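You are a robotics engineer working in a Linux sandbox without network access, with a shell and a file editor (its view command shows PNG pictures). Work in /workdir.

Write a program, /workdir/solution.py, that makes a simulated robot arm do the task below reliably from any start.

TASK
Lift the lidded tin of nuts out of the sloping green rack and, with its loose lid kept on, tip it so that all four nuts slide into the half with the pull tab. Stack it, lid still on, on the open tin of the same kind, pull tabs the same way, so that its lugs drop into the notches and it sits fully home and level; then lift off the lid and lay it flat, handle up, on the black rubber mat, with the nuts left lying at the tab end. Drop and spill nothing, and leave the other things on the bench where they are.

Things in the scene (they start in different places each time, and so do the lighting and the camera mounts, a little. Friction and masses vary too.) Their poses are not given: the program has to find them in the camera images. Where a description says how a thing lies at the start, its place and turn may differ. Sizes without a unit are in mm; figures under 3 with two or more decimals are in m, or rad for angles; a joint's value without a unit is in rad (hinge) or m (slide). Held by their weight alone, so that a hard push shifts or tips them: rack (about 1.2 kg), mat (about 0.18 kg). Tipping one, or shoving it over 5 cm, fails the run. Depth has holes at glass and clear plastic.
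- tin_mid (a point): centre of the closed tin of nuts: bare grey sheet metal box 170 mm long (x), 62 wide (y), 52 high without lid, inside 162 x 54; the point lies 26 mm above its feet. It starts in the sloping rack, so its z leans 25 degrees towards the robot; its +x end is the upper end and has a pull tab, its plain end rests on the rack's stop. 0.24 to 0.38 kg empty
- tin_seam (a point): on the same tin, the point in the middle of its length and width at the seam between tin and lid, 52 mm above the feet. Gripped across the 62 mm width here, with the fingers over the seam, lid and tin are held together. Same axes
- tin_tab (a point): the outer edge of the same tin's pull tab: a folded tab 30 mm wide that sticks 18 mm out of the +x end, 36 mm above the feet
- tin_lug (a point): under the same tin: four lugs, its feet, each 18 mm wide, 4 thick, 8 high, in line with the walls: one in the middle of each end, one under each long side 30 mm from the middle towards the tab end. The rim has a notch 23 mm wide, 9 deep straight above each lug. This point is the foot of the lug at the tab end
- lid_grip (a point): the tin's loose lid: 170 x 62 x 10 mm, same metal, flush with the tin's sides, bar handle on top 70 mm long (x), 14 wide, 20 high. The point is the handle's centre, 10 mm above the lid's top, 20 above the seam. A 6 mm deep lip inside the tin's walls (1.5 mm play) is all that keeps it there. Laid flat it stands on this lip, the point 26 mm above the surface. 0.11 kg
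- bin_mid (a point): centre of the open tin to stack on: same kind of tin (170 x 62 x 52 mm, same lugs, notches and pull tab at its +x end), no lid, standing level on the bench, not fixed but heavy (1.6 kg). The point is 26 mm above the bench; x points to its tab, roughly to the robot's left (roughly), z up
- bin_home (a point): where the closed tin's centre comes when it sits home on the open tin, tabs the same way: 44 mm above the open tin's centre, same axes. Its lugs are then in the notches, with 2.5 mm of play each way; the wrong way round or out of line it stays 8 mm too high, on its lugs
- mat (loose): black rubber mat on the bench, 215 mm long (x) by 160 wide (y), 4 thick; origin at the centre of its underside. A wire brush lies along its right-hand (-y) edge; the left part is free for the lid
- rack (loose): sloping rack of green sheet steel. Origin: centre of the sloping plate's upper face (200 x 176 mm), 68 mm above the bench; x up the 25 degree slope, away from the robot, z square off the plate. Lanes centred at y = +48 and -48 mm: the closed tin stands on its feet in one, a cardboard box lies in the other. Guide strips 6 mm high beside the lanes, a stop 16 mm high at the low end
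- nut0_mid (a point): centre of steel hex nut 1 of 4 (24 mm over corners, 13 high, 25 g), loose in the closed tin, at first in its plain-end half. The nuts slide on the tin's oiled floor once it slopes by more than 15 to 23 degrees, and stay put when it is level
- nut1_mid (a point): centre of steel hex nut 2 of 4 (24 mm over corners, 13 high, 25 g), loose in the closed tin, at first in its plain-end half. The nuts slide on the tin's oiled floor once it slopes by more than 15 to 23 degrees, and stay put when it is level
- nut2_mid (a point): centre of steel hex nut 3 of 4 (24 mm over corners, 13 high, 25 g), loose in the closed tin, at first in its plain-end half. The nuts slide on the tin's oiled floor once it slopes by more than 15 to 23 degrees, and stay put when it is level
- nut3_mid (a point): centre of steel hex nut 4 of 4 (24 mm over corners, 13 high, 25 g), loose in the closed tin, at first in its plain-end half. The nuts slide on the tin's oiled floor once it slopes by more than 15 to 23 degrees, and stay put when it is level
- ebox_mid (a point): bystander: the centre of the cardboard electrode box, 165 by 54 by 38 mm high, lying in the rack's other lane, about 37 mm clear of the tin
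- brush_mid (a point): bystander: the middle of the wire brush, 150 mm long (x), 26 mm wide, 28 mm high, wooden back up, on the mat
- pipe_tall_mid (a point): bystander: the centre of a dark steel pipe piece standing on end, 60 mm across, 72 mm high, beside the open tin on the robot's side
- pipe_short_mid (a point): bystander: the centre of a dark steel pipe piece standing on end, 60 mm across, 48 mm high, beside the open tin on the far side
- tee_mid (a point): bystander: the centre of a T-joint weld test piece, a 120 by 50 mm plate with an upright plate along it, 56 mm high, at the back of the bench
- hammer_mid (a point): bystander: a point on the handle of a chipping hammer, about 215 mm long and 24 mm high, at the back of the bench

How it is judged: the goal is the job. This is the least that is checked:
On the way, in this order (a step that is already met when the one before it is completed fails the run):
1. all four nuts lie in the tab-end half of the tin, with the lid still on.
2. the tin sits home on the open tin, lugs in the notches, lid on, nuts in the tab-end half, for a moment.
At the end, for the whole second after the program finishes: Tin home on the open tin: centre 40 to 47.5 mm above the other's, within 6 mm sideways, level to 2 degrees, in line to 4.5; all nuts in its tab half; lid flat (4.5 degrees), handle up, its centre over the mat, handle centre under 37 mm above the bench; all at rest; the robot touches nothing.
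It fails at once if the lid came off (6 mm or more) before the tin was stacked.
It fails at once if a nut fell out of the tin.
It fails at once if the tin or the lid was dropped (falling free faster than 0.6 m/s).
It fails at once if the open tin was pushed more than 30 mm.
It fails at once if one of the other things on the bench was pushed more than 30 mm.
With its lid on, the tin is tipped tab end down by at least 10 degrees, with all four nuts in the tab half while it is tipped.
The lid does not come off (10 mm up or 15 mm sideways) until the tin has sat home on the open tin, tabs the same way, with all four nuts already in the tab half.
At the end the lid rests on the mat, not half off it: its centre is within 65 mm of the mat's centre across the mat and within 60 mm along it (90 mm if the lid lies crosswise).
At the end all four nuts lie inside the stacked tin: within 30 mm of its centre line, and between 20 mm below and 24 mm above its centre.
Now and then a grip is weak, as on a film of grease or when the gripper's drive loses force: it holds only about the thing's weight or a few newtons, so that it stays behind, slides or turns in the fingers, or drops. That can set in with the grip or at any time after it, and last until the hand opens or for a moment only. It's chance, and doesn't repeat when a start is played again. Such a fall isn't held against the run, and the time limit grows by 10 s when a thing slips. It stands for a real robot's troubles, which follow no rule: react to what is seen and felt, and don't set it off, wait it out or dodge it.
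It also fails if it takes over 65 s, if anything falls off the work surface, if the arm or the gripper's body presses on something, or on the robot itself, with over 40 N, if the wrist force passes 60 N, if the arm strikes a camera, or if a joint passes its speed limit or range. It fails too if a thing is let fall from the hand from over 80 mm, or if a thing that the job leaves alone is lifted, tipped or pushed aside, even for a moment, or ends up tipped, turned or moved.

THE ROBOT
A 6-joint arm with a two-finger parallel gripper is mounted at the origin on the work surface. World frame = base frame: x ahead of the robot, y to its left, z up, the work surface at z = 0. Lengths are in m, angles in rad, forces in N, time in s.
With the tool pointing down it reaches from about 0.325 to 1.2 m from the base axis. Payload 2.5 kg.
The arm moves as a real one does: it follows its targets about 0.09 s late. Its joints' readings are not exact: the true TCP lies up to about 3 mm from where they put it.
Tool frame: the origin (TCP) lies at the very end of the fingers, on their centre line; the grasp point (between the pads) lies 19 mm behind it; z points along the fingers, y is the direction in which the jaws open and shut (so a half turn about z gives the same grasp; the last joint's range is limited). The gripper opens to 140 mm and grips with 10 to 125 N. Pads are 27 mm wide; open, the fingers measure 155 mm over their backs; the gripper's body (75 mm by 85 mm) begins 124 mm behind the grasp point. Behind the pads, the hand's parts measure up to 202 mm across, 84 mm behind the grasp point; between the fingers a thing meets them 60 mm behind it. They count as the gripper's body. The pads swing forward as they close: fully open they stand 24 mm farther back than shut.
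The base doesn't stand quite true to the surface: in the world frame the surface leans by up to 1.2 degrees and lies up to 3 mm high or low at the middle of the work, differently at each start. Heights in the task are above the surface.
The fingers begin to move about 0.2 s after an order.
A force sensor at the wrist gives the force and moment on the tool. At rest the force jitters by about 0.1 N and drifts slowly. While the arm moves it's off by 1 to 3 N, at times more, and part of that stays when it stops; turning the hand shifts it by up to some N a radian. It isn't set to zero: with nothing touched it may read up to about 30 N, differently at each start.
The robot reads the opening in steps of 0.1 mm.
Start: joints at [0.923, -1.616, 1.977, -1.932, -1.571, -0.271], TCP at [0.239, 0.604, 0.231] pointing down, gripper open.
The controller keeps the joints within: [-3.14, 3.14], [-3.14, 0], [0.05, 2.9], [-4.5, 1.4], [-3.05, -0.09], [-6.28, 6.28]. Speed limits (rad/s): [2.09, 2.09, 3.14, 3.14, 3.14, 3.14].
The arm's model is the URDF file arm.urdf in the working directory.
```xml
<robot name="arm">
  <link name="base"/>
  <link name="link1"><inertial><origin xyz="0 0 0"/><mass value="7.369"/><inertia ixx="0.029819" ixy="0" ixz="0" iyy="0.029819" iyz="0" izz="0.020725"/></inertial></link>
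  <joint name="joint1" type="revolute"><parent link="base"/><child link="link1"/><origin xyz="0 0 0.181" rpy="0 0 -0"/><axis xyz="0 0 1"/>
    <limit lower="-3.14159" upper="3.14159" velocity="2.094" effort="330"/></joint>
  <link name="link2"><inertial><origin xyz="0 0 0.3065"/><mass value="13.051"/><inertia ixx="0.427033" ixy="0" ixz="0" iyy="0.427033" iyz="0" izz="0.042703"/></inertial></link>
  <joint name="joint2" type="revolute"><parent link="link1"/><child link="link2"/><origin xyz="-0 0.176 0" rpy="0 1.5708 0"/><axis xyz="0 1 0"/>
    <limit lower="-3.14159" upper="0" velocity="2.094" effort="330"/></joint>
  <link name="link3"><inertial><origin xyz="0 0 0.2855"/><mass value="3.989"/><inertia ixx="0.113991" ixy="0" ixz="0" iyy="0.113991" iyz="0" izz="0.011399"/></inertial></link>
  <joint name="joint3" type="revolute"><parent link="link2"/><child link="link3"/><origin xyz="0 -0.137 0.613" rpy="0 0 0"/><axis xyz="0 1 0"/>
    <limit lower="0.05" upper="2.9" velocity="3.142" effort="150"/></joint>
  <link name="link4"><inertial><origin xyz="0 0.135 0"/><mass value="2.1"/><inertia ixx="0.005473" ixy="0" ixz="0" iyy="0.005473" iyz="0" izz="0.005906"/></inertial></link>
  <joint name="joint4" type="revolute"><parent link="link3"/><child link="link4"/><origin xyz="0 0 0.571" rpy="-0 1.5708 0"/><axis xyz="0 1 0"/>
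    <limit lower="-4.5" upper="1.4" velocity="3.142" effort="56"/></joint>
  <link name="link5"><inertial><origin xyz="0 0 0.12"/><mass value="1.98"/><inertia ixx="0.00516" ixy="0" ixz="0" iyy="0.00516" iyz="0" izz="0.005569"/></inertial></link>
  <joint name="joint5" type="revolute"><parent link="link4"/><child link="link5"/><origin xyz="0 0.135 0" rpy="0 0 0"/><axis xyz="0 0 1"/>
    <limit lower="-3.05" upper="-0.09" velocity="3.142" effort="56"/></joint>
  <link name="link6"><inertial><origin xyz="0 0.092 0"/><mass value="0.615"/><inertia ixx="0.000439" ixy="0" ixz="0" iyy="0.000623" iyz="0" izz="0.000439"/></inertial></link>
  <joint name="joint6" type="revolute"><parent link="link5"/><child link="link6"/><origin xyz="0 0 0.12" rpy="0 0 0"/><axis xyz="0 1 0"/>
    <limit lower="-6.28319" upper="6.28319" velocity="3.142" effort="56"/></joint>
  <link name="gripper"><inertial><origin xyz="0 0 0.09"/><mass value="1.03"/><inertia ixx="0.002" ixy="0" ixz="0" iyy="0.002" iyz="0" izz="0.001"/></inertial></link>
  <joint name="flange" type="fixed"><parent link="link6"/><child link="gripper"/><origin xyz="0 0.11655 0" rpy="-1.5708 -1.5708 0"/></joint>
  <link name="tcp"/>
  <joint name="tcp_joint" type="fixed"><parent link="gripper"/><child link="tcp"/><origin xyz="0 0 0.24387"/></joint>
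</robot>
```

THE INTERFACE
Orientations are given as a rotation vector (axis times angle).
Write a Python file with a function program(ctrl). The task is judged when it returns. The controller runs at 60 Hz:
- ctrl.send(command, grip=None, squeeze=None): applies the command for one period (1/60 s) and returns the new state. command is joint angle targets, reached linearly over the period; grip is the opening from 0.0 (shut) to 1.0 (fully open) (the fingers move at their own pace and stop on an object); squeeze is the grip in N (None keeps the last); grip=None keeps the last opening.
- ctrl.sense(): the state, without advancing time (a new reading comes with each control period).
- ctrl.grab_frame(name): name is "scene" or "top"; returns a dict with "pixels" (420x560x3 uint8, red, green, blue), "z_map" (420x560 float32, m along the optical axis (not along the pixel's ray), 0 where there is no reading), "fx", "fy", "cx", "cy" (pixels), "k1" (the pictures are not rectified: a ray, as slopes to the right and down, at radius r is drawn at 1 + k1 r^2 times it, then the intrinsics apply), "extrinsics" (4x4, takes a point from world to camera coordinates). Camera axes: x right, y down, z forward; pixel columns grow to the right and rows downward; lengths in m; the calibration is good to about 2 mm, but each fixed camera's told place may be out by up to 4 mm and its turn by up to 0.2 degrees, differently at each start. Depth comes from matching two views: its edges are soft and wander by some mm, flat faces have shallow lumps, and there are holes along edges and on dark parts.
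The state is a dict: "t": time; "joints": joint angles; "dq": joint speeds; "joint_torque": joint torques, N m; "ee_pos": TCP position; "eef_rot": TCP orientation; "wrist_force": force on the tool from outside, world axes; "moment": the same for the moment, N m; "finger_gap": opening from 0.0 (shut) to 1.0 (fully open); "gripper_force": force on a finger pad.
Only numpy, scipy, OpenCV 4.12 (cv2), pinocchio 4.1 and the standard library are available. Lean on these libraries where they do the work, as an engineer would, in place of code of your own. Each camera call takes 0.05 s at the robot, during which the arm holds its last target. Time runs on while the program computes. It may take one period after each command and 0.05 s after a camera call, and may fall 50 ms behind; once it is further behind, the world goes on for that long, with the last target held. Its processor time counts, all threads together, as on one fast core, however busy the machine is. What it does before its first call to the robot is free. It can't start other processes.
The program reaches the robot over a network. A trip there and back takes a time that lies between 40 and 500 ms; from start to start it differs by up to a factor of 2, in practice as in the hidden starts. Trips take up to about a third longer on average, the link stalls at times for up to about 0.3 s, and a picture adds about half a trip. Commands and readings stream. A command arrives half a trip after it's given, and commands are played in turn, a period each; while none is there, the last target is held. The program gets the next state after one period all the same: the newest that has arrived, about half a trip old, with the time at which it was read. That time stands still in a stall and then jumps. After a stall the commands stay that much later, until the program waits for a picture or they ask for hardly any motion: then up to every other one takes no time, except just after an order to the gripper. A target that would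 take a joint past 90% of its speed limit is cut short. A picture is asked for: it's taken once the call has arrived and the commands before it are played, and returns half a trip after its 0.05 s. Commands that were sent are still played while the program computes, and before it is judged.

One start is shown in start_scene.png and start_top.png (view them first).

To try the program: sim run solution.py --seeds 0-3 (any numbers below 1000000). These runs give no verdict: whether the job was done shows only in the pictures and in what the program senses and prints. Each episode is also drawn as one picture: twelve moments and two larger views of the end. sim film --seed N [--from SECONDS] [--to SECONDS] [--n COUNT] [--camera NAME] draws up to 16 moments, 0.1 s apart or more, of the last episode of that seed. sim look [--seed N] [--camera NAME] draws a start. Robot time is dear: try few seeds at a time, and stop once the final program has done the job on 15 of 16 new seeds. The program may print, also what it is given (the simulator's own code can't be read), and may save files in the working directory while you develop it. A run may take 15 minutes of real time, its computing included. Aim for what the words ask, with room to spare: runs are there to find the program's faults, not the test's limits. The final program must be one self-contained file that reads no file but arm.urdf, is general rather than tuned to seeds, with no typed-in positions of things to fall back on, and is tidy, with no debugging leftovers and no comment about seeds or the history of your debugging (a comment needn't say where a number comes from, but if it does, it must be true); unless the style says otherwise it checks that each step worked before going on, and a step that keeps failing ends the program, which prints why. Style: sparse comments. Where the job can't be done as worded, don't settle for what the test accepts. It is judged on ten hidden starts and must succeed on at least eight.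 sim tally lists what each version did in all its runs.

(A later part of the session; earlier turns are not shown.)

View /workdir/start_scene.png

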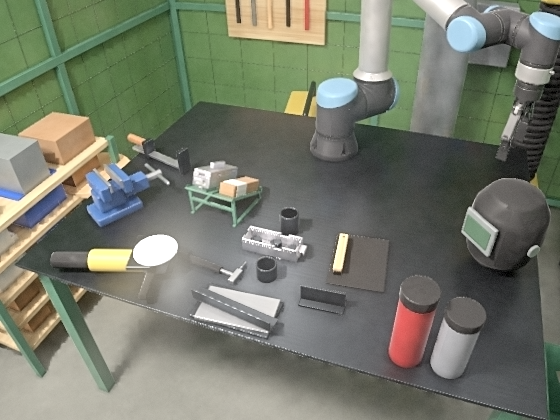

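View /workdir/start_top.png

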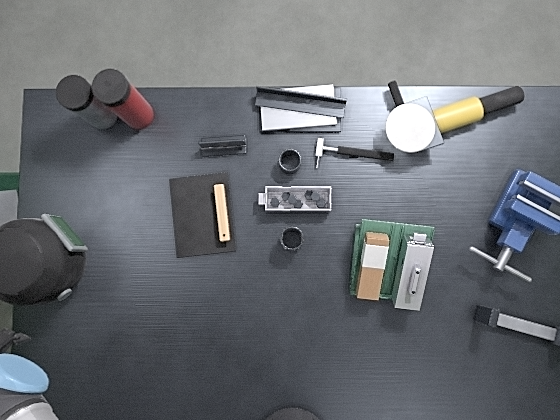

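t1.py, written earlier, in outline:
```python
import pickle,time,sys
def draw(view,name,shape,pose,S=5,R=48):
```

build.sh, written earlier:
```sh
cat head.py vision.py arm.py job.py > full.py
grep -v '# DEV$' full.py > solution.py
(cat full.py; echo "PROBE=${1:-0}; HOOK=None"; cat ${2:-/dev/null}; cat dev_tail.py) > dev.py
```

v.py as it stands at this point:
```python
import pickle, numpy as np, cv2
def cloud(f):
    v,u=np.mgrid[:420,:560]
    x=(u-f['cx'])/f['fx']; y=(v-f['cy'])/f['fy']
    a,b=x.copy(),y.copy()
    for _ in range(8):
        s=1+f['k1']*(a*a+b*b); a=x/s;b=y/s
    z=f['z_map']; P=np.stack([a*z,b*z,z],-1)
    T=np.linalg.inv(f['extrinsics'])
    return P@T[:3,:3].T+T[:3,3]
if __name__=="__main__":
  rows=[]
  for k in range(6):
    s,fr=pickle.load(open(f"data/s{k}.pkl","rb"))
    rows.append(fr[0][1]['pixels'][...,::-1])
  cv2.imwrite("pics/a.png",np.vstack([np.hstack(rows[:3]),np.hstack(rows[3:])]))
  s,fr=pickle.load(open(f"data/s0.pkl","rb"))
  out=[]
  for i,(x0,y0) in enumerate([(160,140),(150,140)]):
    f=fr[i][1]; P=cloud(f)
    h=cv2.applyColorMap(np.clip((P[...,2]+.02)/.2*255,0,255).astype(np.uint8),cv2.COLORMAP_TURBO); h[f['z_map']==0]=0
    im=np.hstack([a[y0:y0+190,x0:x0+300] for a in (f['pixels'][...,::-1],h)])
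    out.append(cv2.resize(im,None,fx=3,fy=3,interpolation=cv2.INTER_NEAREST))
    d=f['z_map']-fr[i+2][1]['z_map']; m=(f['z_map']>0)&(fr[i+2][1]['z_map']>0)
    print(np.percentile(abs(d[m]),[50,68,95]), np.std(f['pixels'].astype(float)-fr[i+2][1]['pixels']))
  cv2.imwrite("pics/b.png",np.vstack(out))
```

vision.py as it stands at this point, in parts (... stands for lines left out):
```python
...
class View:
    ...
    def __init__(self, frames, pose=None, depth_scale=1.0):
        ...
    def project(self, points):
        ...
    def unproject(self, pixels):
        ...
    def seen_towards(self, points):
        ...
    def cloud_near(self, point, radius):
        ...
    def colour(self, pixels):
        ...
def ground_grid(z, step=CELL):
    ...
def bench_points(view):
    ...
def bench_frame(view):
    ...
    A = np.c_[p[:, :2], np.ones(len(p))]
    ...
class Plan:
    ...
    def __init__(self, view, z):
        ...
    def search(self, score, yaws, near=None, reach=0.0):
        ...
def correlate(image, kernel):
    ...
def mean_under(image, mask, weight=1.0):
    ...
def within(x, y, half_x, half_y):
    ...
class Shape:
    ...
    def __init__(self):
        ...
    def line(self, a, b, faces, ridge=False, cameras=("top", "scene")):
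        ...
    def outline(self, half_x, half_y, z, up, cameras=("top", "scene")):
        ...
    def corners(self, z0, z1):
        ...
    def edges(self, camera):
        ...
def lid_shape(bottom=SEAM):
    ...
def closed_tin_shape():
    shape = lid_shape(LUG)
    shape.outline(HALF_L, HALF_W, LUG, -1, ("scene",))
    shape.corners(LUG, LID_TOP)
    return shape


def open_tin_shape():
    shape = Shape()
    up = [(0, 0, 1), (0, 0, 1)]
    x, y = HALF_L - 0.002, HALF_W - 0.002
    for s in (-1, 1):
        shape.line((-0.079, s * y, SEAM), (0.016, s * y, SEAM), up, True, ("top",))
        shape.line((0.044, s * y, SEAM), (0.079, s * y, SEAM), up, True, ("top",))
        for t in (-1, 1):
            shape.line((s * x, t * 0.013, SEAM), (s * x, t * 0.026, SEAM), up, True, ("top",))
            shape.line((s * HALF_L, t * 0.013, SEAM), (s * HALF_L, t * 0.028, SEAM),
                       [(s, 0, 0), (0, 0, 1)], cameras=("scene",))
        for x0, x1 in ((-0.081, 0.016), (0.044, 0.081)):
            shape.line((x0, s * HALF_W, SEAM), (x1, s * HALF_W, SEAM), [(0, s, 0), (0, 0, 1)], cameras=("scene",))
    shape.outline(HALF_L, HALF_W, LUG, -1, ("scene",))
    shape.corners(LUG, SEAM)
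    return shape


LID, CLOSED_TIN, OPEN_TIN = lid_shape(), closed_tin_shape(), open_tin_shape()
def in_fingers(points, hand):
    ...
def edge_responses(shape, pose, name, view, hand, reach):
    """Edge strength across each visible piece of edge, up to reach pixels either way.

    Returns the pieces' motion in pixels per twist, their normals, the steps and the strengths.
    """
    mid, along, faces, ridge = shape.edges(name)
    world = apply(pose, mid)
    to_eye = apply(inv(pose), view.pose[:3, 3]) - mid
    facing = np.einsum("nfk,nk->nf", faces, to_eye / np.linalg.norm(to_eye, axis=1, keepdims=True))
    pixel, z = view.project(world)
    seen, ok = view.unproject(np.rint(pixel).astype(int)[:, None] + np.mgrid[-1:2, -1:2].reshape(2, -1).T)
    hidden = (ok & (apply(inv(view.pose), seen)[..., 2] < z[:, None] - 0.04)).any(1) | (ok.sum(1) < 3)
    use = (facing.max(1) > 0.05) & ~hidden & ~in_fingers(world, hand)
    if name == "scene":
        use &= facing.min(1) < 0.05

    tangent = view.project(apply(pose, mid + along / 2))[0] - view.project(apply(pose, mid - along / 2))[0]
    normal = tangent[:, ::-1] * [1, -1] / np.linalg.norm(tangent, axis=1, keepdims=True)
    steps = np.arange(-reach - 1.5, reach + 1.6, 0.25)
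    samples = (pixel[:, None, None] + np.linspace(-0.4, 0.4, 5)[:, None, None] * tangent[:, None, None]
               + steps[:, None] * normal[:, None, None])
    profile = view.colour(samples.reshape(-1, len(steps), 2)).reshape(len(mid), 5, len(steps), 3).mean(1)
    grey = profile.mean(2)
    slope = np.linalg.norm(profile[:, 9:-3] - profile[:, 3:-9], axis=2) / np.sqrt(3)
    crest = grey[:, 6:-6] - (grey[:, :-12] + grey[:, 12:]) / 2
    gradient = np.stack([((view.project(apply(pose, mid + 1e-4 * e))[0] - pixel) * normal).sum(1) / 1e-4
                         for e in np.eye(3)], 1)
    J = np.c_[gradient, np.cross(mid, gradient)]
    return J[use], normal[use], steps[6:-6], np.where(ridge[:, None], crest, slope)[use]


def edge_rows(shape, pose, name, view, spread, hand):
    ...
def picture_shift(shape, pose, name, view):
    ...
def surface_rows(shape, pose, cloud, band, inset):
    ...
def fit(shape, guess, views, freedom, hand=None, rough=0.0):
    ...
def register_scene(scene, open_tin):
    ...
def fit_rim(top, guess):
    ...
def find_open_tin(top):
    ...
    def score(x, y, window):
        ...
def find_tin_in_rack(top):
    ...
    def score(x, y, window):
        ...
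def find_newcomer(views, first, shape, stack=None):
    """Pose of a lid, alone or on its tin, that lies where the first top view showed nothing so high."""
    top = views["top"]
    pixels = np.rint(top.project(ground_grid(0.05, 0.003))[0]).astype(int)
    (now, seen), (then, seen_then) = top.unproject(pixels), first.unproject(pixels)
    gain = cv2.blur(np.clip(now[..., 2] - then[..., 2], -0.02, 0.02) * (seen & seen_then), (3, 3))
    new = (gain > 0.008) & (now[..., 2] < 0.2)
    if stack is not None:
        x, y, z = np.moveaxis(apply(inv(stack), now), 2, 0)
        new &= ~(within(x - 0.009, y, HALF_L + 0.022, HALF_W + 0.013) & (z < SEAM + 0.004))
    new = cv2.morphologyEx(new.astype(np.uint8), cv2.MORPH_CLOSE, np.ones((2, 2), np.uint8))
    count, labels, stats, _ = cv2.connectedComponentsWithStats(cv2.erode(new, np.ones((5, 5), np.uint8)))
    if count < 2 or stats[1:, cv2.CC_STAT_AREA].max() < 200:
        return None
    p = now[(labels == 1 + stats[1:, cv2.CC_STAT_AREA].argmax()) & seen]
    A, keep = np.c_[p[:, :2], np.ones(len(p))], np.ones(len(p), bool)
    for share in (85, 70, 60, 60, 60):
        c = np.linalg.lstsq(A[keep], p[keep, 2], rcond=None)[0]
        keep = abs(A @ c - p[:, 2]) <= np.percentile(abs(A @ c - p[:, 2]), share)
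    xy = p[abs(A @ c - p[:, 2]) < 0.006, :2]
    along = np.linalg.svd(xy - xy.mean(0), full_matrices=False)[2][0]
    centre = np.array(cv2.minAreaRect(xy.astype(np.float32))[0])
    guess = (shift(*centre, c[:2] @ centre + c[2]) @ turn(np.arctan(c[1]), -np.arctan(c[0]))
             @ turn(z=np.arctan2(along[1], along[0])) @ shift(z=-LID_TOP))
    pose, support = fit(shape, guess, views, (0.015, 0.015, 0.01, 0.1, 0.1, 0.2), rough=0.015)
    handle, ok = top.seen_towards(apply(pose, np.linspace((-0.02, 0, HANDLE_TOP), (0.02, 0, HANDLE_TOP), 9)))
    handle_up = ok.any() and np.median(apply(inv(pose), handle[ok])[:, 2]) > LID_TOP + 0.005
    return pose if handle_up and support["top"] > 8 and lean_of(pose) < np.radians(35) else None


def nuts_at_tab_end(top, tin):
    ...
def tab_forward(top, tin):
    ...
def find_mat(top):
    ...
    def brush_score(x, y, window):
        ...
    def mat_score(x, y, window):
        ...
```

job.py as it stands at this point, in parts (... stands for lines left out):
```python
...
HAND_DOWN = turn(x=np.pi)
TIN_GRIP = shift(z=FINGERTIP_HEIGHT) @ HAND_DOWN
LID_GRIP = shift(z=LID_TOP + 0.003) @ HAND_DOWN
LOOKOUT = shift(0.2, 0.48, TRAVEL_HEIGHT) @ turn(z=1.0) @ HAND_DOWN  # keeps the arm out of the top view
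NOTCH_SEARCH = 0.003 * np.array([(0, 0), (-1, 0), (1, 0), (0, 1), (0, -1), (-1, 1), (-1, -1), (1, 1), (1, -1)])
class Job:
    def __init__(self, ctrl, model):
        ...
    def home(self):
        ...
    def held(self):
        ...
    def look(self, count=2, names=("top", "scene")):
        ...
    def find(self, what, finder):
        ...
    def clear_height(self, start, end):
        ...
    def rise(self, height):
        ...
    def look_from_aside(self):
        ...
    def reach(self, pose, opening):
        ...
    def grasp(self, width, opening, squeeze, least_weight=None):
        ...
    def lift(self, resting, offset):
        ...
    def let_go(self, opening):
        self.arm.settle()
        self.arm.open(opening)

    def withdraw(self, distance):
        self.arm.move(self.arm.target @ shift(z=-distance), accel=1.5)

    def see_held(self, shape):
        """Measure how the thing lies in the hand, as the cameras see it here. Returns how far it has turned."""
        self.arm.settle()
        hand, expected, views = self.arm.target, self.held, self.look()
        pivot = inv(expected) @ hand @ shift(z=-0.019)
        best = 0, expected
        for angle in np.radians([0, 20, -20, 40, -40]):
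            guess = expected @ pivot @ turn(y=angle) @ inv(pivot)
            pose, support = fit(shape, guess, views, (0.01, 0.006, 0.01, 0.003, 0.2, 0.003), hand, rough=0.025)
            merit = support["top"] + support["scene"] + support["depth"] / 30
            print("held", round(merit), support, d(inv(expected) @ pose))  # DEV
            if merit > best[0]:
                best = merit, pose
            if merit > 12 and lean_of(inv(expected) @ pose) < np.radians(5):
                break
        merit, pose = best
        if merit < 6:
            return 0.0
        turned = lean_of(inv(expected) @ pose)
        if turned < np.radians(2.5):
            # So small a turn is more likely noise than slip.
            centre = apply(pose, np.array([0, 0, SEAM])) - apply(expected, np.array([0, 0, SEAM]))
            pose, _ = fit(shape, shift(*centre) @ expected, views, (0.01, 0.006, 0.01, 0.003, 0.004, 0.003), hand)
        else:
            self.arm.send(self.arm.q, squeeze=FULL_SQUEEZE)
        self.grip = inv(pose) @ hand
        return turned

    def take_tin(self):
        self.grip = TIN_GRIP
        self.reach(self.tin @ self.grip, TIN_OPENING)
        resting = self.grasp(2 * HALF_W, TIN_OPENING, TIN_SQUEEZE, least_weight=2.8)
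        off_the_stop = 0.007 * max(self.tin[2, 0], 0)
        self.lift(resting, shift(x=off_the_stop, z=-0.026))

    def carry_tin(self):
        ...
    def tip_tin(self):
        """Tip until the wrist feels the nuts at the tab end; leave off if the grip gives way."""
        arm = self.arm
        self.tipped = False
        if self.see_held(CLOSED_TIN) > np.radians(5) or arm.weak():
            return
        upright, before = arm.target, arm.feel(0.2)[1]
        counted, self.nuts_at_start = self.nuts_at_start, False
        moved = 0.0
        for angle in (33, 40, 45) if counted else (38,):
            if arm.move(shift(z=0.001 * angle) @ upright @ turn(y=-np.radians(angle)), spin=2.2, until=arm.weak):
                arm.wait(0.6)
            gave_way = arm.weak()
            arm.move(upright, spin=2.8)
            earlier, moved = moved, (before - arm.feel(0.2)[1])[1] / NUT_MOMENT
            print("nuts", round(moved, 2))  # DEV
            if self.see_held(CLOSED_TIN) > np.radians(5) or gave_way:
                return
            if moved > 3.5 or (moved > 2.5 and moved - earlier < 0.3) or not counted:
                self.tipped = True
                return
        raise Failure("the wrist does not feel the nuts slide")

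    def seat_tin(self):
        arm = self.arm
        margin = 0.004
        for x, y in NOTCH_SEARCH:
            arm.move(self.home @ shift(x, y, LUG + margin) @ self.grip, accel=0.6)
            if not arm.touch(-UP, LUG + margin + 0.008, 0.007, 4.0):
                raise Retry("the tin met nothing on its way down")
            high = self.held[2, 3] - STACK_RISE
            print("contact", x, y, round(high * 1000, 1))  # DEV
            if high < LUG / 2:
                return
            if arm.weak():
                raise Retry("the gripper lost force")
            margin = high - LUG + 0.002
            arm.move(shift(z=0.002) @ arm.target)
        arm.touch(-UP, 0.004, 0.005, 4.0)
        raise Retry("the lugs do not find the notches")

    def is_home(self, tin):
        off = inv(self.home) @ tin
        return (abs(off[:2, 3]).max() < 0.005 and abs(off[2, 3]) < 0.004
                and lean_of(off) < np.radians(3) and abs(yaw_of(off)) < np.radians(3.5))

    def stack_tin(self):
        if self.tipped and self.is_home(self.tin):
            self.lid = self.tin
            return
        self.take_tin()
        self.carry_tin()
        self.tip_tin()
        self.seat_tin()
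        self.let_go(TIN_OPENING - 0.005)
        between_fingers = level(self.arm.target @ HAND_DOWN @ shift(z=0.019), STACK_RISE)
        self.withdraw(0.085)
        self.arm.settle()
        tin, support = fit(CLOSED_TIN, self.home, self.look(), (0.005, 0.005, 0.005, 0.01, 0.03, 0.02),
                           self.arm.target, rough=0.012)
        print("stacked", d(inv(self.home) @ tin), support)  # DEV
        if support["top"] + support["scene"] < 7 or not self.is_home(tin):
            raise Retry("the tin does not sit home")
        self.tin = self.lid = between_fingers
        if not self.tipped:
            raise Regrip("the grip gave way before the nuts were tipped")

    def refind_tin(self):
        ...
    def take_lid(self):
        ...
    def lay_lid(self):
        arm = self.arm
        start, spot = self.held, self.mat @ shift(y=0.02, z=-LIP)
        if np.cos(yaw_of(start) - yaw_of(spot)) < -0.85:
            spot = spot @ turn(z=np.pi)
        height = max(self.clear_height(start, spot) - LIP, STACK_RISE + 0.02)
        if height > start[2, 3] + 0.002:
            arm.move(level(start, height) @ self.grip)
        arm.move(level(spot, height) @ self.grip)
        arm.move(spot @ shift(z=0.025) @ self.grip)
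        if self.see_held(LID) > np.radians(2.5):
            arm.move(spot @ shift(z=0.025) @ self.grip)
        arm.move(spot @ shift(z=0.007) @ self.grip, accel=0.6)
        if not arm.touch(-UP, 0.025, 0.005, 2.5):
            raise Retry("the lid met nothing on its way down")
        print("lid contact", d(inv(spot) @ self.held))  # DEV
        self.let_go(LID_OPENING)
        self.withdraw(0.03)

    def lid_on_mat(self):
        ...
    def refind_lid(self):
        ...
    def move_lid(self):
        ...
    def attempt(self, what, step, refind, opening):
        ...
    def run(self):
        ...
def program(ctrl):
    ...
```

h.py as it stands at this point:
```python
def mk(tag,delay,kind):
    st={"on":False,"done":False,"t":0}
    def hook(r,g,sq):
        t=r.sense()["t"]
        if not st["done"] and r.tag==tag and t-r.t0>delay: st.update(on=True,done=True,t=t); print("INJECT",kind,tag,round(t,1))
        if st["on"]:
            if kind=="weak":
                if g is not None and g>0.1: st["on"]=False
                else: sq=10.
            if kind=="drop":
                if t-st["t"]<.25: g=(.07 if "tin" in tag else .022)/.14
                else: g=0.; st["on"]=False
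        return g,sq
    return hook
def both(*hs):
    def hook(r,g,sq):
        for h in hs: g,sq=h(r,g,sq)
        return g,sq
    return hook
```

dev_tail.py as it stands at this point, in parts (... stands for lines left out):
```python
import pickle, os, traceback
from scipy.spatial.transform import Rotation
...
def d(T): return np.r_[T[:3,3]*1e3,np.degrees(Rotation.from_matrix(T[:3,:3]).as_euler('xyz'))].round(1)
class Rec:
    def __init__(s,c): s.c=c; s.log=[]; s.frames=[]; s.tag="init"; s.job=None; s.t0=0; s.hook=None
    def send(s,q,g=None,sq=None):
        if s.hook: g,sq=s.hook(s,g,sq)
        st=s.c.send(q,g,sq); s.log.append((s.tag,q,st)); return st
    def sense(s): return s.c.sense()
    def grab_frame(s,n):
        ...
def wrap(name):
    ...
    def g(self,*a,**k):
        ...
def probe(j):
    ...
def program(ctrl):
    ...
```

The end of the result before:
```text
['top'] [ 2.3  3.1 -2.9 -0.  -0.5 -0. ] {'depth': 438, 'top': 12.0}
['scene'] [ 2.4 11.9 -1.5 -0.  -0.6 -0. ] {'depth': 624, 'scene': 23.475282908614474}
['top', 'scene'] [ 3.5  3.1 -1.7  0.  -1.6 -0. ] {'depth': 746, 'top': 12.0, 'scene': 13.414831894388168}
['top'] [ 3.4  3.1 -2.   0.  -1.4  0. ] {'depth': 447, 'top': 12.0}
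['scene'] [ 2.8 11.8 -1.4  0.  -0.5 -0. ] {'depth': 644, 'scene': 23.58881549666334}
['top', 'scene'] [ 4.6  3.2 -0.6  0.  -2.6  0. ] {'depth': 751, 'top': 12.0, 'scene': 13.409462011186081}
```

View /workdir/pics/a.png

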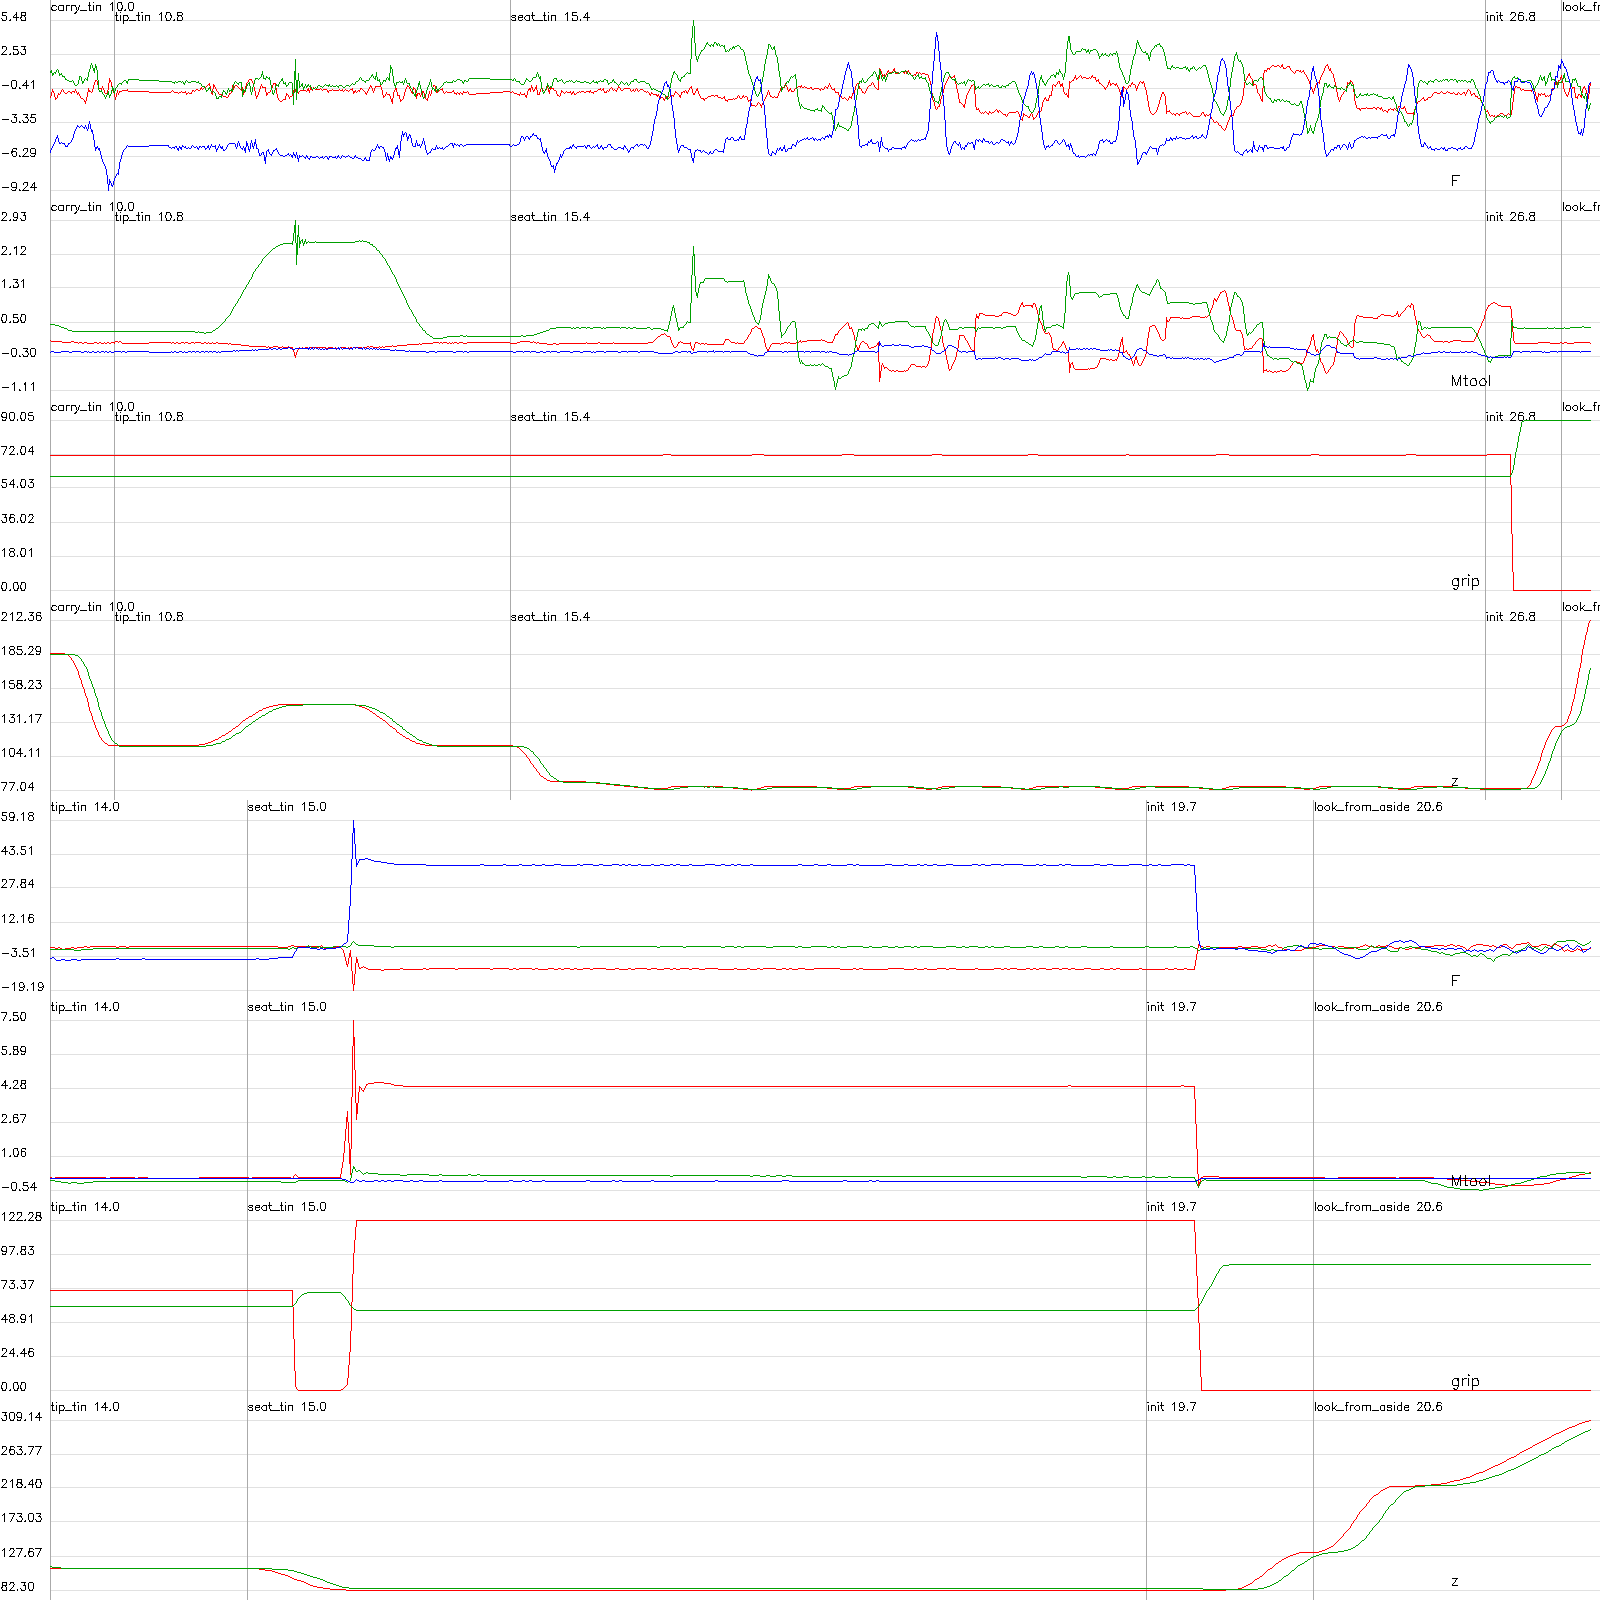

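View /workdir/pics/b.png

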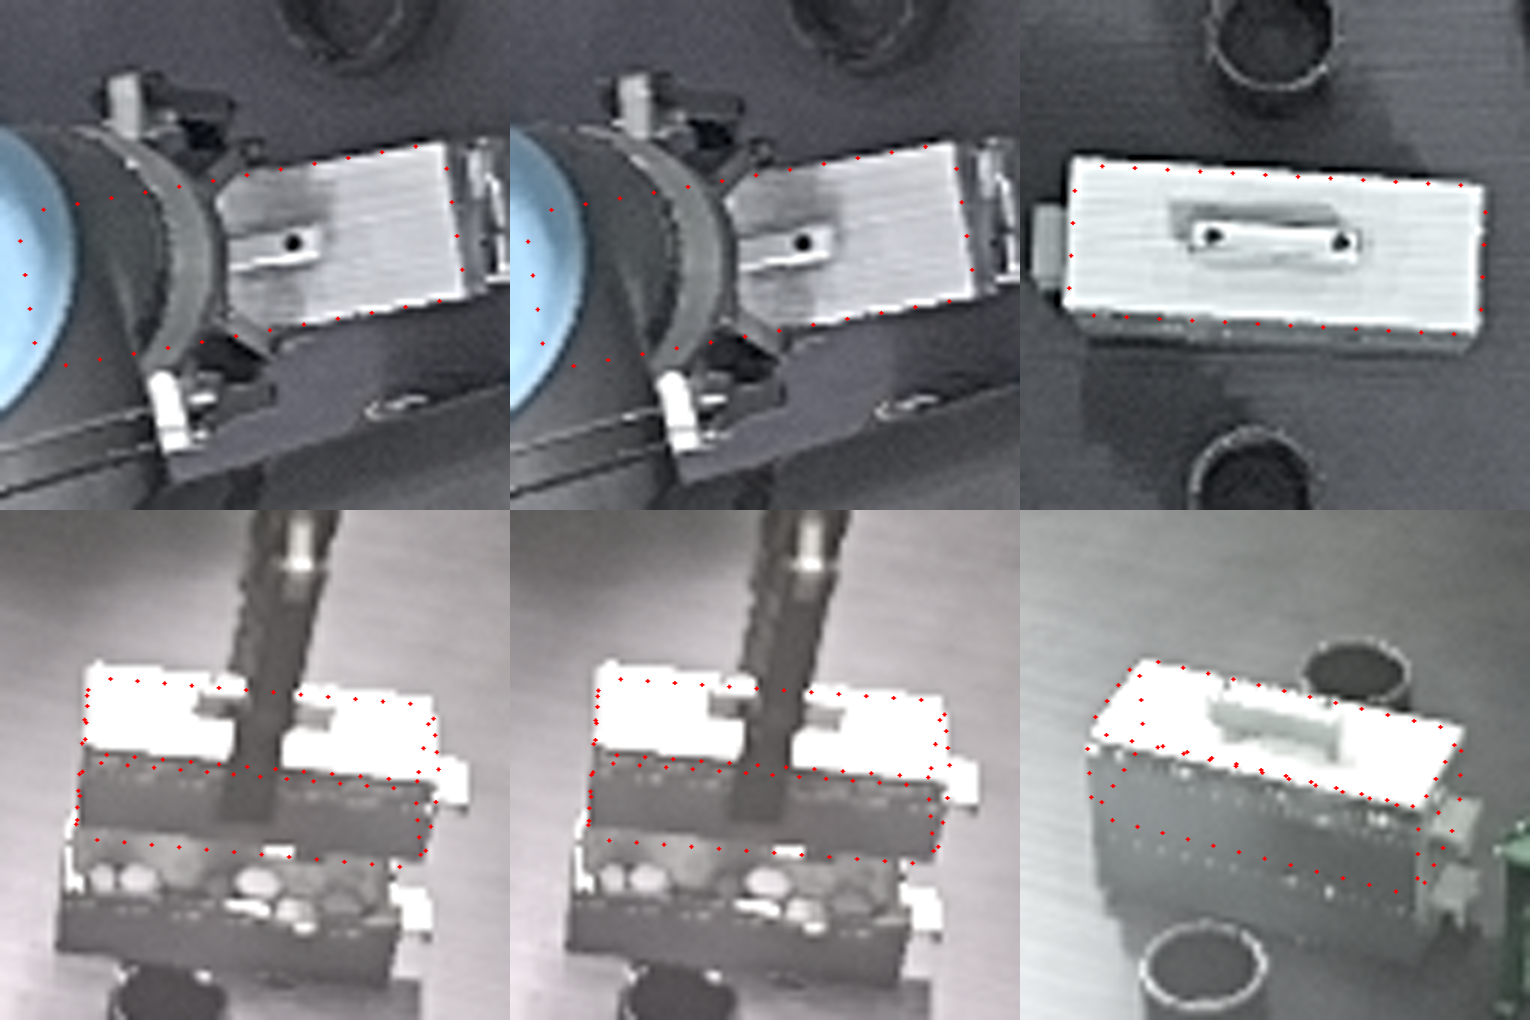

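```bash
cd /workdir; cat > t7.py <<'E'
import pickle,copy
exec(open("dev.py").read())
from t1 import draw
def variant(bottom,ridge,far=True):
    shape = Shape(); up=[(0,0,1),(0,0,-1)]
    x, y = HALF_L - 0.002, HALF_W - 0.002
    for s in (-1, 1):
        for t in (-1, 1):
            if ridge: shape.line((s * x, t * 0.013, SEAM), (s * x, t * 0.026, SEAM), up, True, ("scene",))
            shape.line((s * HALF_L, t * 0.013, SEAM), (s * HALF_L, t * 0.028, SEAM), [(s, 0, 0), (0, 0, 1)], cameras=("scene",))
        for x0, x1 in ((-0.081, 0.016), (0.044, 0.081)):
            if ridge: shape.line((x0, s * y, SEAM), (x1, s * y, SEAM), up,True, cameras=("scene",))
            shape.line((x0, s * HALF_W, SEAM), (x1, s * HALF_W, SEAM), [(0, s, 0), (0, 0, 1)], cameras=("scene",))
    if bottom: shape.outline(HALF_L, HALF_W, LUG, -1, ("scene",))
    shape.corners(LUG, SEAM)
    return shape
def reg(sh,P,sc):
    seen = shift(*picture_shift(sh, P, "scene", sc)) @ P
    sh=copy.copy(sh); sh.boxes=[]
    seen, s = fit(sh, seen, {"scene": sc}, (0.004, 0.004, 0.004, FIXED, FIXED, FIXED))
    return (sc.project(seen[:3,3])[0]-sc.project(P[:3,3])[0]).round(1),seen
ims=[]
for k in range(23):
    s,fr=pickle.load(open(f"data/s{k}.pkl","rb"))
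    top=View([f for n,f in fr if n=="top"]); B=bench_frame(top); top.pose=inv(B)@top.pose
    sc=View([f for n,f in fr if n=="scene"]); sc.pose=inv(B)@sc.pose
    T=find_tin_in_rack(top); b=find_open_tin(top)
    print(k,"rack",reg(CLOSED_TIN,T,sc)[0],*[reg(variant(*v),b,sc)[0] for v in((1,0),(0,0),(0,1),(1,1))])
    if k in(6,7,10,14): ims.append(np.vstack([draw(sc,"scene",variant(*v),reg(variant(*v),b,sc)[1],5,42) for v in((1,0),(1,1))]))
cv2.imwrite("pics/b.png",np.hstack(ims))
E
python t7.py
```

View /workdir/pics/b.png

```text
0 rack [-0.5  2.9] [ 1.1 -3.1] [ 0.9 -3.2] [ 1.  -2.7] [ 1.  -2.8]
1 rack [-0.8 -1.3] [-2.6  1.2] [-2.4  1.2] [-2.3  1.5] [-2.3  1.4]
2 rack [1.4 0.2] [1.4 0.3] [1.8 0.6] [1.9 1. ] [1.9 1. ]
3 rack [0.4 1.6] [0.4 2.2] [0.5 2.2] [0.5 2.5] [0.5 2.5]
4 rack [6.5 6.5] [-0.7 -0.2] [-0.6 -0.2] [-0.5  0.1] [-0.6  0.1]
5 rack [-0.9 -0.4] [-0.8 -0.3] [-0.8 -0.5] [-0.8 -0.1] [-0.8 -0.1]
6 rack [-0.3  0.4] [-0.4  2.1] [-0.4  2.1] [-0.   0.7] [-0.   0.7]
7 rack [-1.  -0.2] [-0.9  1.9] [-0.9  2. ] [-1.   0.2] [-1.   0.2]
8 rack [1.1 2.1] [0.6 1.8] [0.6 1.7] [0.6 2. ] [0.6 2. ]
9 rack [-0.7  3.3] [-0.5 -3.2] [-0.5 -3.3] [-0.4 -2.9] [-0.3 -2.9]
10 rack [0.7 1.8] [0.8 3.9] [0.8 3.8] [0.3 2.2] [0.3 2.2]
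11 rack [-0.6 -0.5] [-0.9 -0.5] [-1.  -0.5] [-0.9 -0.3] [-0.9 -0.3]
12 rack [0.8 7. ] [ 1.8 -0.1] [ 1.8 -0.1] [1.8 0.3] [1.8 0.2]
13 rack [ 1.8 -0.2] [2.  0.1] [2. 0.] [2.1 0.3] [2.1 0.3]
14 rack [0.3 1.8] [-0.1  1.6] [-0.1  1.6] [-0.1  2. ] [-0.1  2. ]
15 rack [1.  0.5] [1.3 0.4] [1.2 0.3] [1.2 0.7] [1.3 0.7]
16 rack [0.7 0.3] [0.4 0.5] [0.4 0.4] [0.5 0.9] [0.5 0.9]
17 rack [-0.5  0.4] [-0.7  0.2] [-0.6  0.1] [-0.7  0.6] [-0.7  0.5]
18 rack [-0.4  1. ] [-0.3  0.9] [-0.3  0.8] [-0.3  1.2] [-0.3  1.2]
19 rack [ 0.6 -1. ] [ 0.5 -1. ] [ 0.5 -1.2] [ 0.7 -0.7] [ 0.7 -0.7]
20 rack [-0.5  1.3] [-0.5  1.2] [-0.5  1.1] [-0.5  1.5] [-0.5  1.5]
21 rack [2.4 2.1] [1.8 2.2] [1.8 2.1] [1.7 2.5] [1.8 2.5]
22 rack [-2.6  1.3] [-3.   1.4] [-3.   1.2] [-2.9  1.5] [-2.9  1.6]
```

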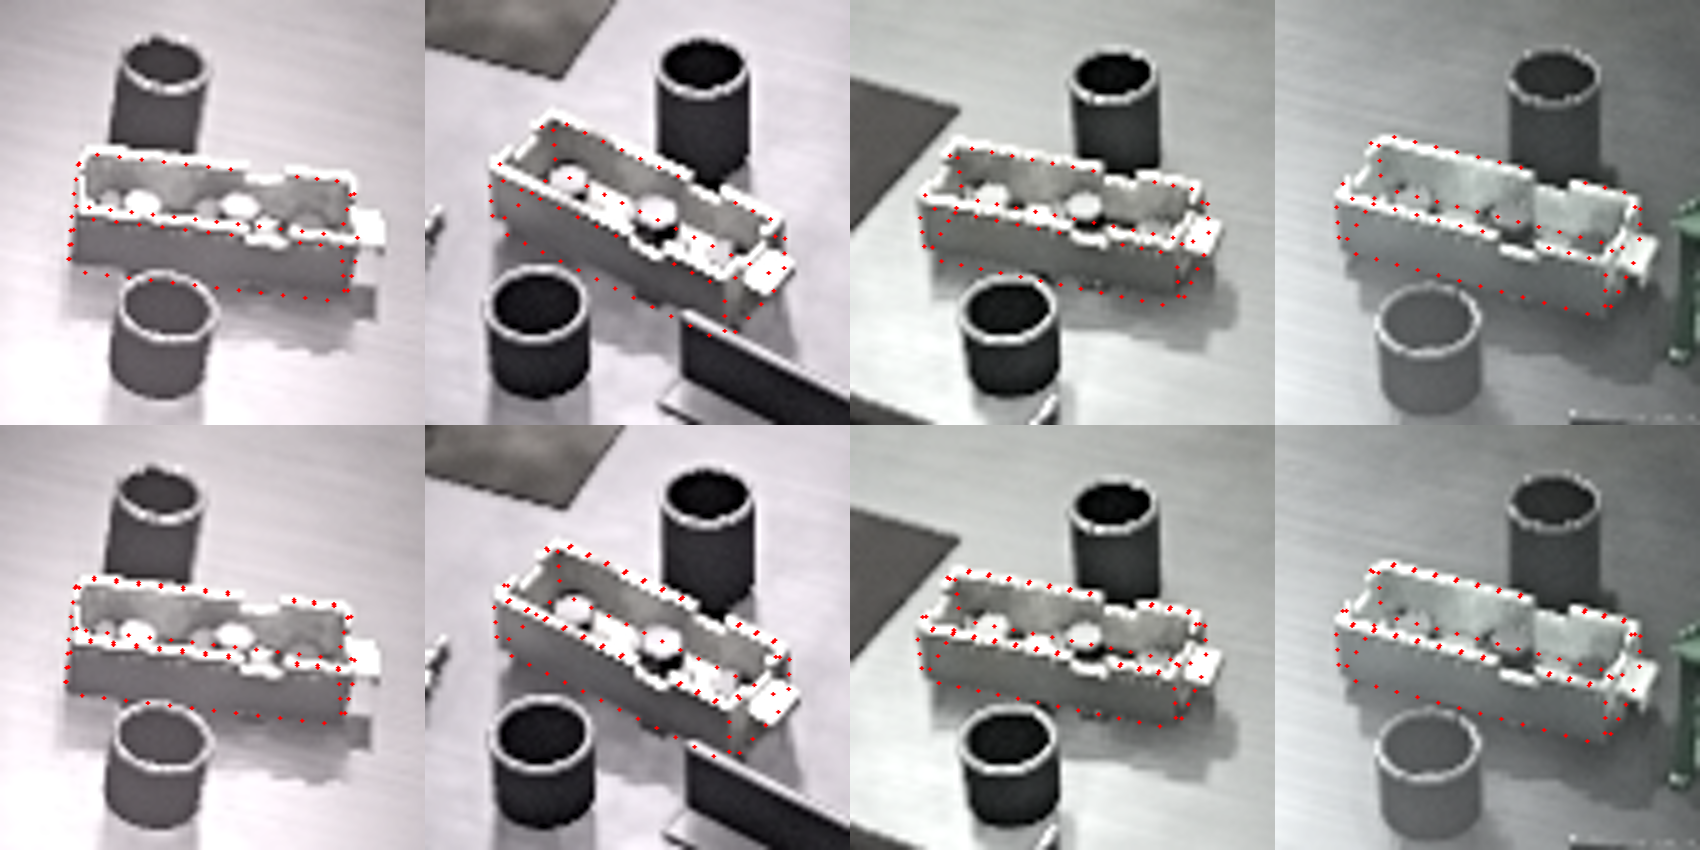

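```bash
cd /workdir; python - <<'E'
s=open("vision.py").read()
def rep(a,b):
    global s
    assert a in s,a
    s=s.replace(a,b)
a=s.index("def open_tin_shape"); b=s.index("    shape.outline(HALF_L, HALF_W, LUG, -1, (\"scene\",))\n    shape.corners(LUG, SEAM)")
s=s[:a]+'''def open_tin_shape():
    """The rim between the notches shows as a bright ridge."""
    shape, up = Shape(), (0, 0, 1)
    x, y = HALF_L - 0.002, HALF_W - 0.002
    for s in (-1, 1):
        for x0, x1 in ((-0.079, 0.016), (0.044, 0.079)):
            shape.line((x0, s * y, SEAM), (x1, s * y, SEAM), [up, up], ridge=True)
            shape.line((x0, s * HALF_W, SEAM), (x1, s * HALF_W, SEAM), [(0, s, 0), up], cameras=("scene",))
        for y0, y1 in ((-0.026, -0.013), (0.013, 0.026)):
            shape.line((s * x, y0, SEAM), (s * x, y1, SEAM), [up, up], ridge=True)
            shape.line((s * HALF_L, y0, SEAM), (s * HALF_L, y1, SEAM), [(s, 0, 0), up], cameras=("scene",))
'''+s[b:]
rep("use &= facing.min(1) < 0.05","use &= ridge | (facing.min(1) < 0.05)")
rep('''    handle, ok = top.seen_towards''','''    if lean_of(pose) < np.radians(2):
        pose = level(pose, pose[2, 3])
    handle, ok = top.seen_towards''')
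open("vision.py","w").write(s)
s=open("job.py").read()
rep('''    def see_held(self, shape):
        """Measure how the thing lies in the hand, as the cameras see it here. Returns how far it has turned."""''','''    def see_held(self, shape, noise):
        """Measure how the thing lies in the hand. Returns whether it has turned by more than noise, in degrees."""''')
a=s.index("        if merit < 6:"); b=s.index("    def take_tin")
s=s[:a]+'''        if merit < 6:
            print("The cameras hardly show the thing in the hand: going on by feel.")
            return False
        turned = lean_of(inv(expected) @ pose) > np.radians(noise)
        if turned:
            self.arm.send(self.arm.q, squeeze=FULL_SQUEEZE)
        else:
            guess = shift(*(pose - expected)[:3] @ [0, 0, SEAM, 1]) @ expected
            pose, _ = fit(shape, guess, views, (0.01, 0.006, 0.01, 0.002, 0.002, 0.002), hand)
        self.grip = inv(pose) @ hand
        return turned

'''+s[b:]
rep("self.see_held(CLOSED_TIN) > np.radians(5) or arm","self.see_held(CLOSED_TIN, 3) or arm")
rep("self.see_held(CLOSED_TIN) > np.radians(5) or gave","self.see_held(CLOSED_TIN, 3) or gave")
rep("self.see_held(LID) > np.radians(2.5)","self.see_held(LID, 5)")
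a=s.index("    def seat_tin"); b=s.index("    def stack_tin")
s=s[:a]+'''    def lower(self, near, distance, speed, threshold):
        """Move the thing held to a pose just above its seat, then creep down until it touches."""
        arm = self.arm
        zero = arm.feel(0.1)[0]
        arm.move(near @ self.grip, accel=0.3, until=lambda: (arm.force - zero)[2] > 6)
        arm.settle()
        if not arm.touch(-UP, distance, speed, threshold, zero):
            raise Retry("it met nothing on its way down")

    def seat_tin(self):
        for x, y in NOTCH_SEARCH:
            self.lower(self.home @ shift(x, y, LUG + 0.003), LUG + 0.011, 0.007, 4.0)
            high = self.held[2, 3] - STACK_RISE
            print("contact", x, y, round(high * 1000, 1))  # DEV
            if high < 0.65 * LUG:
                return
            if self.arm.weak() or high > LUG + 0.004:
                raise Retry("it has slid in the fingers")
            self.arm.move(shift(z=0.003) @ self.arm.target)
        self.arm.touch(-UP, 0.005, 0.005, 4.0)
        raise Retry("the lugs do not find the notches")

    def is_home(self, tin):
        ends = np.array([(-HALF_L, 0, SEAM), (HALF_L, 0, SEAM)])
        off = abs(apply(inv(self.home) @ tin, ends) - ends).max(0)
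        return (off < (0.005, 0.005, 0.004)).all()

'''+s[b:]
a=s.index("        arm.move(spot @ shift(z=0.007)"); b=s.index('        print("lid contact"')
s=s[:a]+"        self.lower(spot @ shift(z=0.007), 0.025, 0.005, 2.5)\n"+s[b:]
open("job.py","w").write(s)
s=open("h.py").read()
s=s.replace('''if g is not None and g>0.1: st["on"]=False
                else: sq=10.''','''r.fake=True
                if g is not None and g>0.1: st["on"]=r.fake=False''')
open("h.py","w").write(s)
s=open("dev_tail.py").read()
s=s.replace("st=s.c.send(q,g,sq);","st=s.c.send(q,g,sq); st=dict(st,gripper_force=4.) if getattr(s,'fake',0) else st;")
open("dev_tail.py","w").write(s)
E
mk(){ (cat h.py; echo "$2") > hh.py; sh build.sh 0 hh.py; cp dev.py $1.py; }
mk fa 'HOOK=both(mk("tip_tin",1.3,"weak"))'
mk fb 'HOOK=None
_l=Job.lift; n=[0]
def l2(self,*a):
    n[0]+=1
    if n[0] in (1,3): self.ctrl.t0=self.ctrl.sense()["t"]; self.ctrl.hook=mk(self.ctrl.tag,.3,"weak")
    _l(self,*a)
Job.lift=l2'
mk fc 'HOOK=None
_s=Job.seat_tin
def s2(self):
    self.grip=shift(.0,.004)@self.grip; _s(self)
Job.seat_tin=s2'
sh build.sh
sim run fa.py --seeds 6; sim run fb.py --seeds 10; sim run fc.py --seeds 11
```

```text
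seed 6: ran (49.91 s, 0.78 s of it while the program computed)
  peaks (forces smoothed over 0.04 s; joint_speed as a share of its limit): {'wrist_N': 13.91, 'joint_speed': 0.69}
  printed:
    weight 5.0 [ 538.6  118.7   85.1 -180.   -25.    11.9]
    held 69 {'depth': 1104, 'top': 12.0, 'scene': 20.183877646173563} [ 2.5  3.3 -1.8  0.  -0.9  0. ]
    INJECT weak tip_tin 11.8
    nuts -0.31
    held 68 {'depth': 1019, 'top': 12.0, 'scene': 22.08543635647393} [ 1.2  0.1  0.4  0.  -1.   0. ]
    contact 0.0 0.0 0.2
    stacked [ 1.   0.3  1.1  0.  -1.   0.3] {'depth': 1119, 'top': 12.0, 'scene': 19.870401646058227}
    Could not stack the tin: the grip gave way before the nuts were tipped.
    weight 5.7 [ 450.5  322.6   69.  -180.     0.   100.4]
    held 70 {'depth': 1081, 'top': 12.0, 'scene': 21.91438658702876} [ 2.4  3.2  0.4  0.  -0.8  0. ]
    nuts 4.2
    held 70 {'depth': 1074, 'top': 12.0, 'scene': 22.15491887925738} [ 0.5  0.   0.3  0.  -0.5  0. ]
    contact 0.0 0.0 0.3
    stacked [ 0.9  0.1  0.8  0.1 -0.8  0.2] {'depth': 1094, 'top': 12.0, 'scene': 19.837050807810193}
    lid touch [ -0.    0.   65.7 180.   -0.   -0. ]
    The grip is weak: gripping again.
    weight 1.1 [450.6 322.8 114.2 180.   -0.  100.4]
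    held 32 {'depth': 406, 'top': 11.0, 'scene': 7.0} [ 1.6 -2.4 -3.5 -0.   0.3 -0. ]
    lid contact [-0.   0.  -0.4 -0.  -0.   0. ]
    lid at [ 548.8 -248.4  -41.6    0.     0.     8.9] [ -0.1  19.8 -45.6   0.    0.   -0.1]
    end [ 1.1 -0.3  0.  -0.  -0.  -0.1]
    floor [12. 12. 12. 12. 12. 12. 12. 12. 12. 13. 13. 12. 11. 11. 11. 13. 17. 21. 23. 21. 21.]
    Done: the tin is stacked, the nuts lie at the tab end, the lid is on the mat.
    key 447_-267 [('take_tin', 1.2), ('carry_tin', 7.3), ('tip_tin', 10.5), ('seat_tin', 13.5), ('init', 16.1), ('take_tin', 17.8), ('carry_tin', 21.7), ('tip_tin', 22.0), ('seat_tin', 26.8), ('init', 29.4), ('take_lid', 31.1), ('lay_lid', 38.5), ('look_from_aside', 45.3)]
seed 6 drawn, picture: /workdir/pics/film_37_6.png
1 run
seed 10: ran (8.62 s, 0.78 s of it while the program computed)
  peaks (forces smoothed over 0.04 s; joint_speed as a share of its limit): {'wrist_N': 12.28, 'joint_speed': 0.7}
  printed:
    Traceback (most recent call last):
      File "/workdir/fb.py", line 1076, in program
        try: _program(r)
             ~~~~~~~~^^^
      File "/workdir/fb.py", line 1013, in program
        Job(ctrl, model).run()
        ~~~~~~~~~~~~~~~~~~~~^^
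      File "/workdir/fb.py", line 999, in run
        self.attempt("stack the tin", self.stack_tin, self.refind_tin, TIN_OPENING)
        ~~~~~~~~~~~~^^^^^^^^^^^^^^^^^^^^^^^^^^^^^^^^^^^^^^^^^^^^^^^^^^^^^^^^^^^^^^^
      File "/workdir/fb.py", line 988, in attempt
        return step()
      File "/workdir/fb.py", line 901, in stack_tin
        self.take_tin()
        ~~~~~~~~~~~~~^^
      File "/workdir/fb.py", line 1060, in g
        try: r=f(self,*a,**k)
               ~^^^^^^^^^^^^^
      File "/workdir/fb.py", line 837, in take_tin
        self.lift(resting, shift(x=off_the_stop, z=-0.026))
        ~~~~~~~~~^^^^^^^^^^^^^^^^^^^^^^^^^^^^^^^^^^^^^^^^^^
      File "/workdir/fb.py", line 1039, in l2
        n[0]+=1
    TypeError: can only concatenate str (not "int") to str
    weight 4.0 [ 594.8  -62.6   84.1 -180.   -25.   -11.6]
    key 492_188 [('take_tin', 1.4)]
seed 10 drawn, picture: /workdir/pics/film_38_10.png
1 run
seed 11: ran (46.71 s, 0.76 s of it while the program computed)
  peaks (forces smoothed over 0.04 s; joint_speed as a share of its limit): {'wrist_N': 21.32, 'joint_speed': 0.69}
  printed:
    The grip is weak: gripping again.
    weight 4.4 [376.5 338.7  85.8 180.  -25.   15.4]
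    held 53 {'depth': 796, 'top': 11.0, 'scene': 15.891086506973748} [ 3.3  5.3 -3.6  0.  -1.3 -0. ]
    nuts 4.04
    held 52 {'depth': 759, 'top': 10.0, 'scene': 16.600188968956072} [ 0.6 -0.1  0.2  0.  -0.6  0. ]
    contact 0.0 0.0 6.5
    contact -0.003 0.0 6.2
    contact 0.003 0.0 7.1
    contact 0.0 0.003 7.5
    contact 0.0 -0.003 -0.1
    stacked [-0.1  1.2  0.8  0.1  0.1  0.4] {'depth': 756, 'top': 5.0, 'scene': 15.989463488297464}
    lid touch [  0.    0.   61.8 180.    0.    0. ]
    The grip is weak: gripping again.
    weight 1.1 [641.2   0.1 110.3 180.    0.   77.2]
    held 27 {'depth': 371, 'top': 11.0, 'scene': 4.0} [-2.  -1.2  0.6  0.   1.8  0. ]
    lid contact [-0.  0. -1. -0. -0.  0.]
    lid at [ 400.1 -163.5  -42.7    0.     0.    -0.2] [  0.1  20.5 -46.7   0.    0.   -0.2]
    end [ 1.3 -0.   0.  -0.   0.  -0.3]
    floor [13. 13. 12. 11. 10. 10. 10. 10. 11. 11. 10. 10. 10. 10. 11. 13. 16. 20. 21. 20. 18.]
    Done: the tin is stacked, the nuts lie at the tab end, the lid is on the mat.
    key 637_-183 [('take_tin', 1.3), ('carry_tin', 9.5), ('tip_tin', 12.7), ('seat_tin', 17.3), ('init', 26.2), ('take_lid', 27.9), ('lay_lid', 35.8), ('look_from_aside', 42.0)]
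seed 11 drawn, picture: /workdir/pics/film_39_11.png
1 run
```

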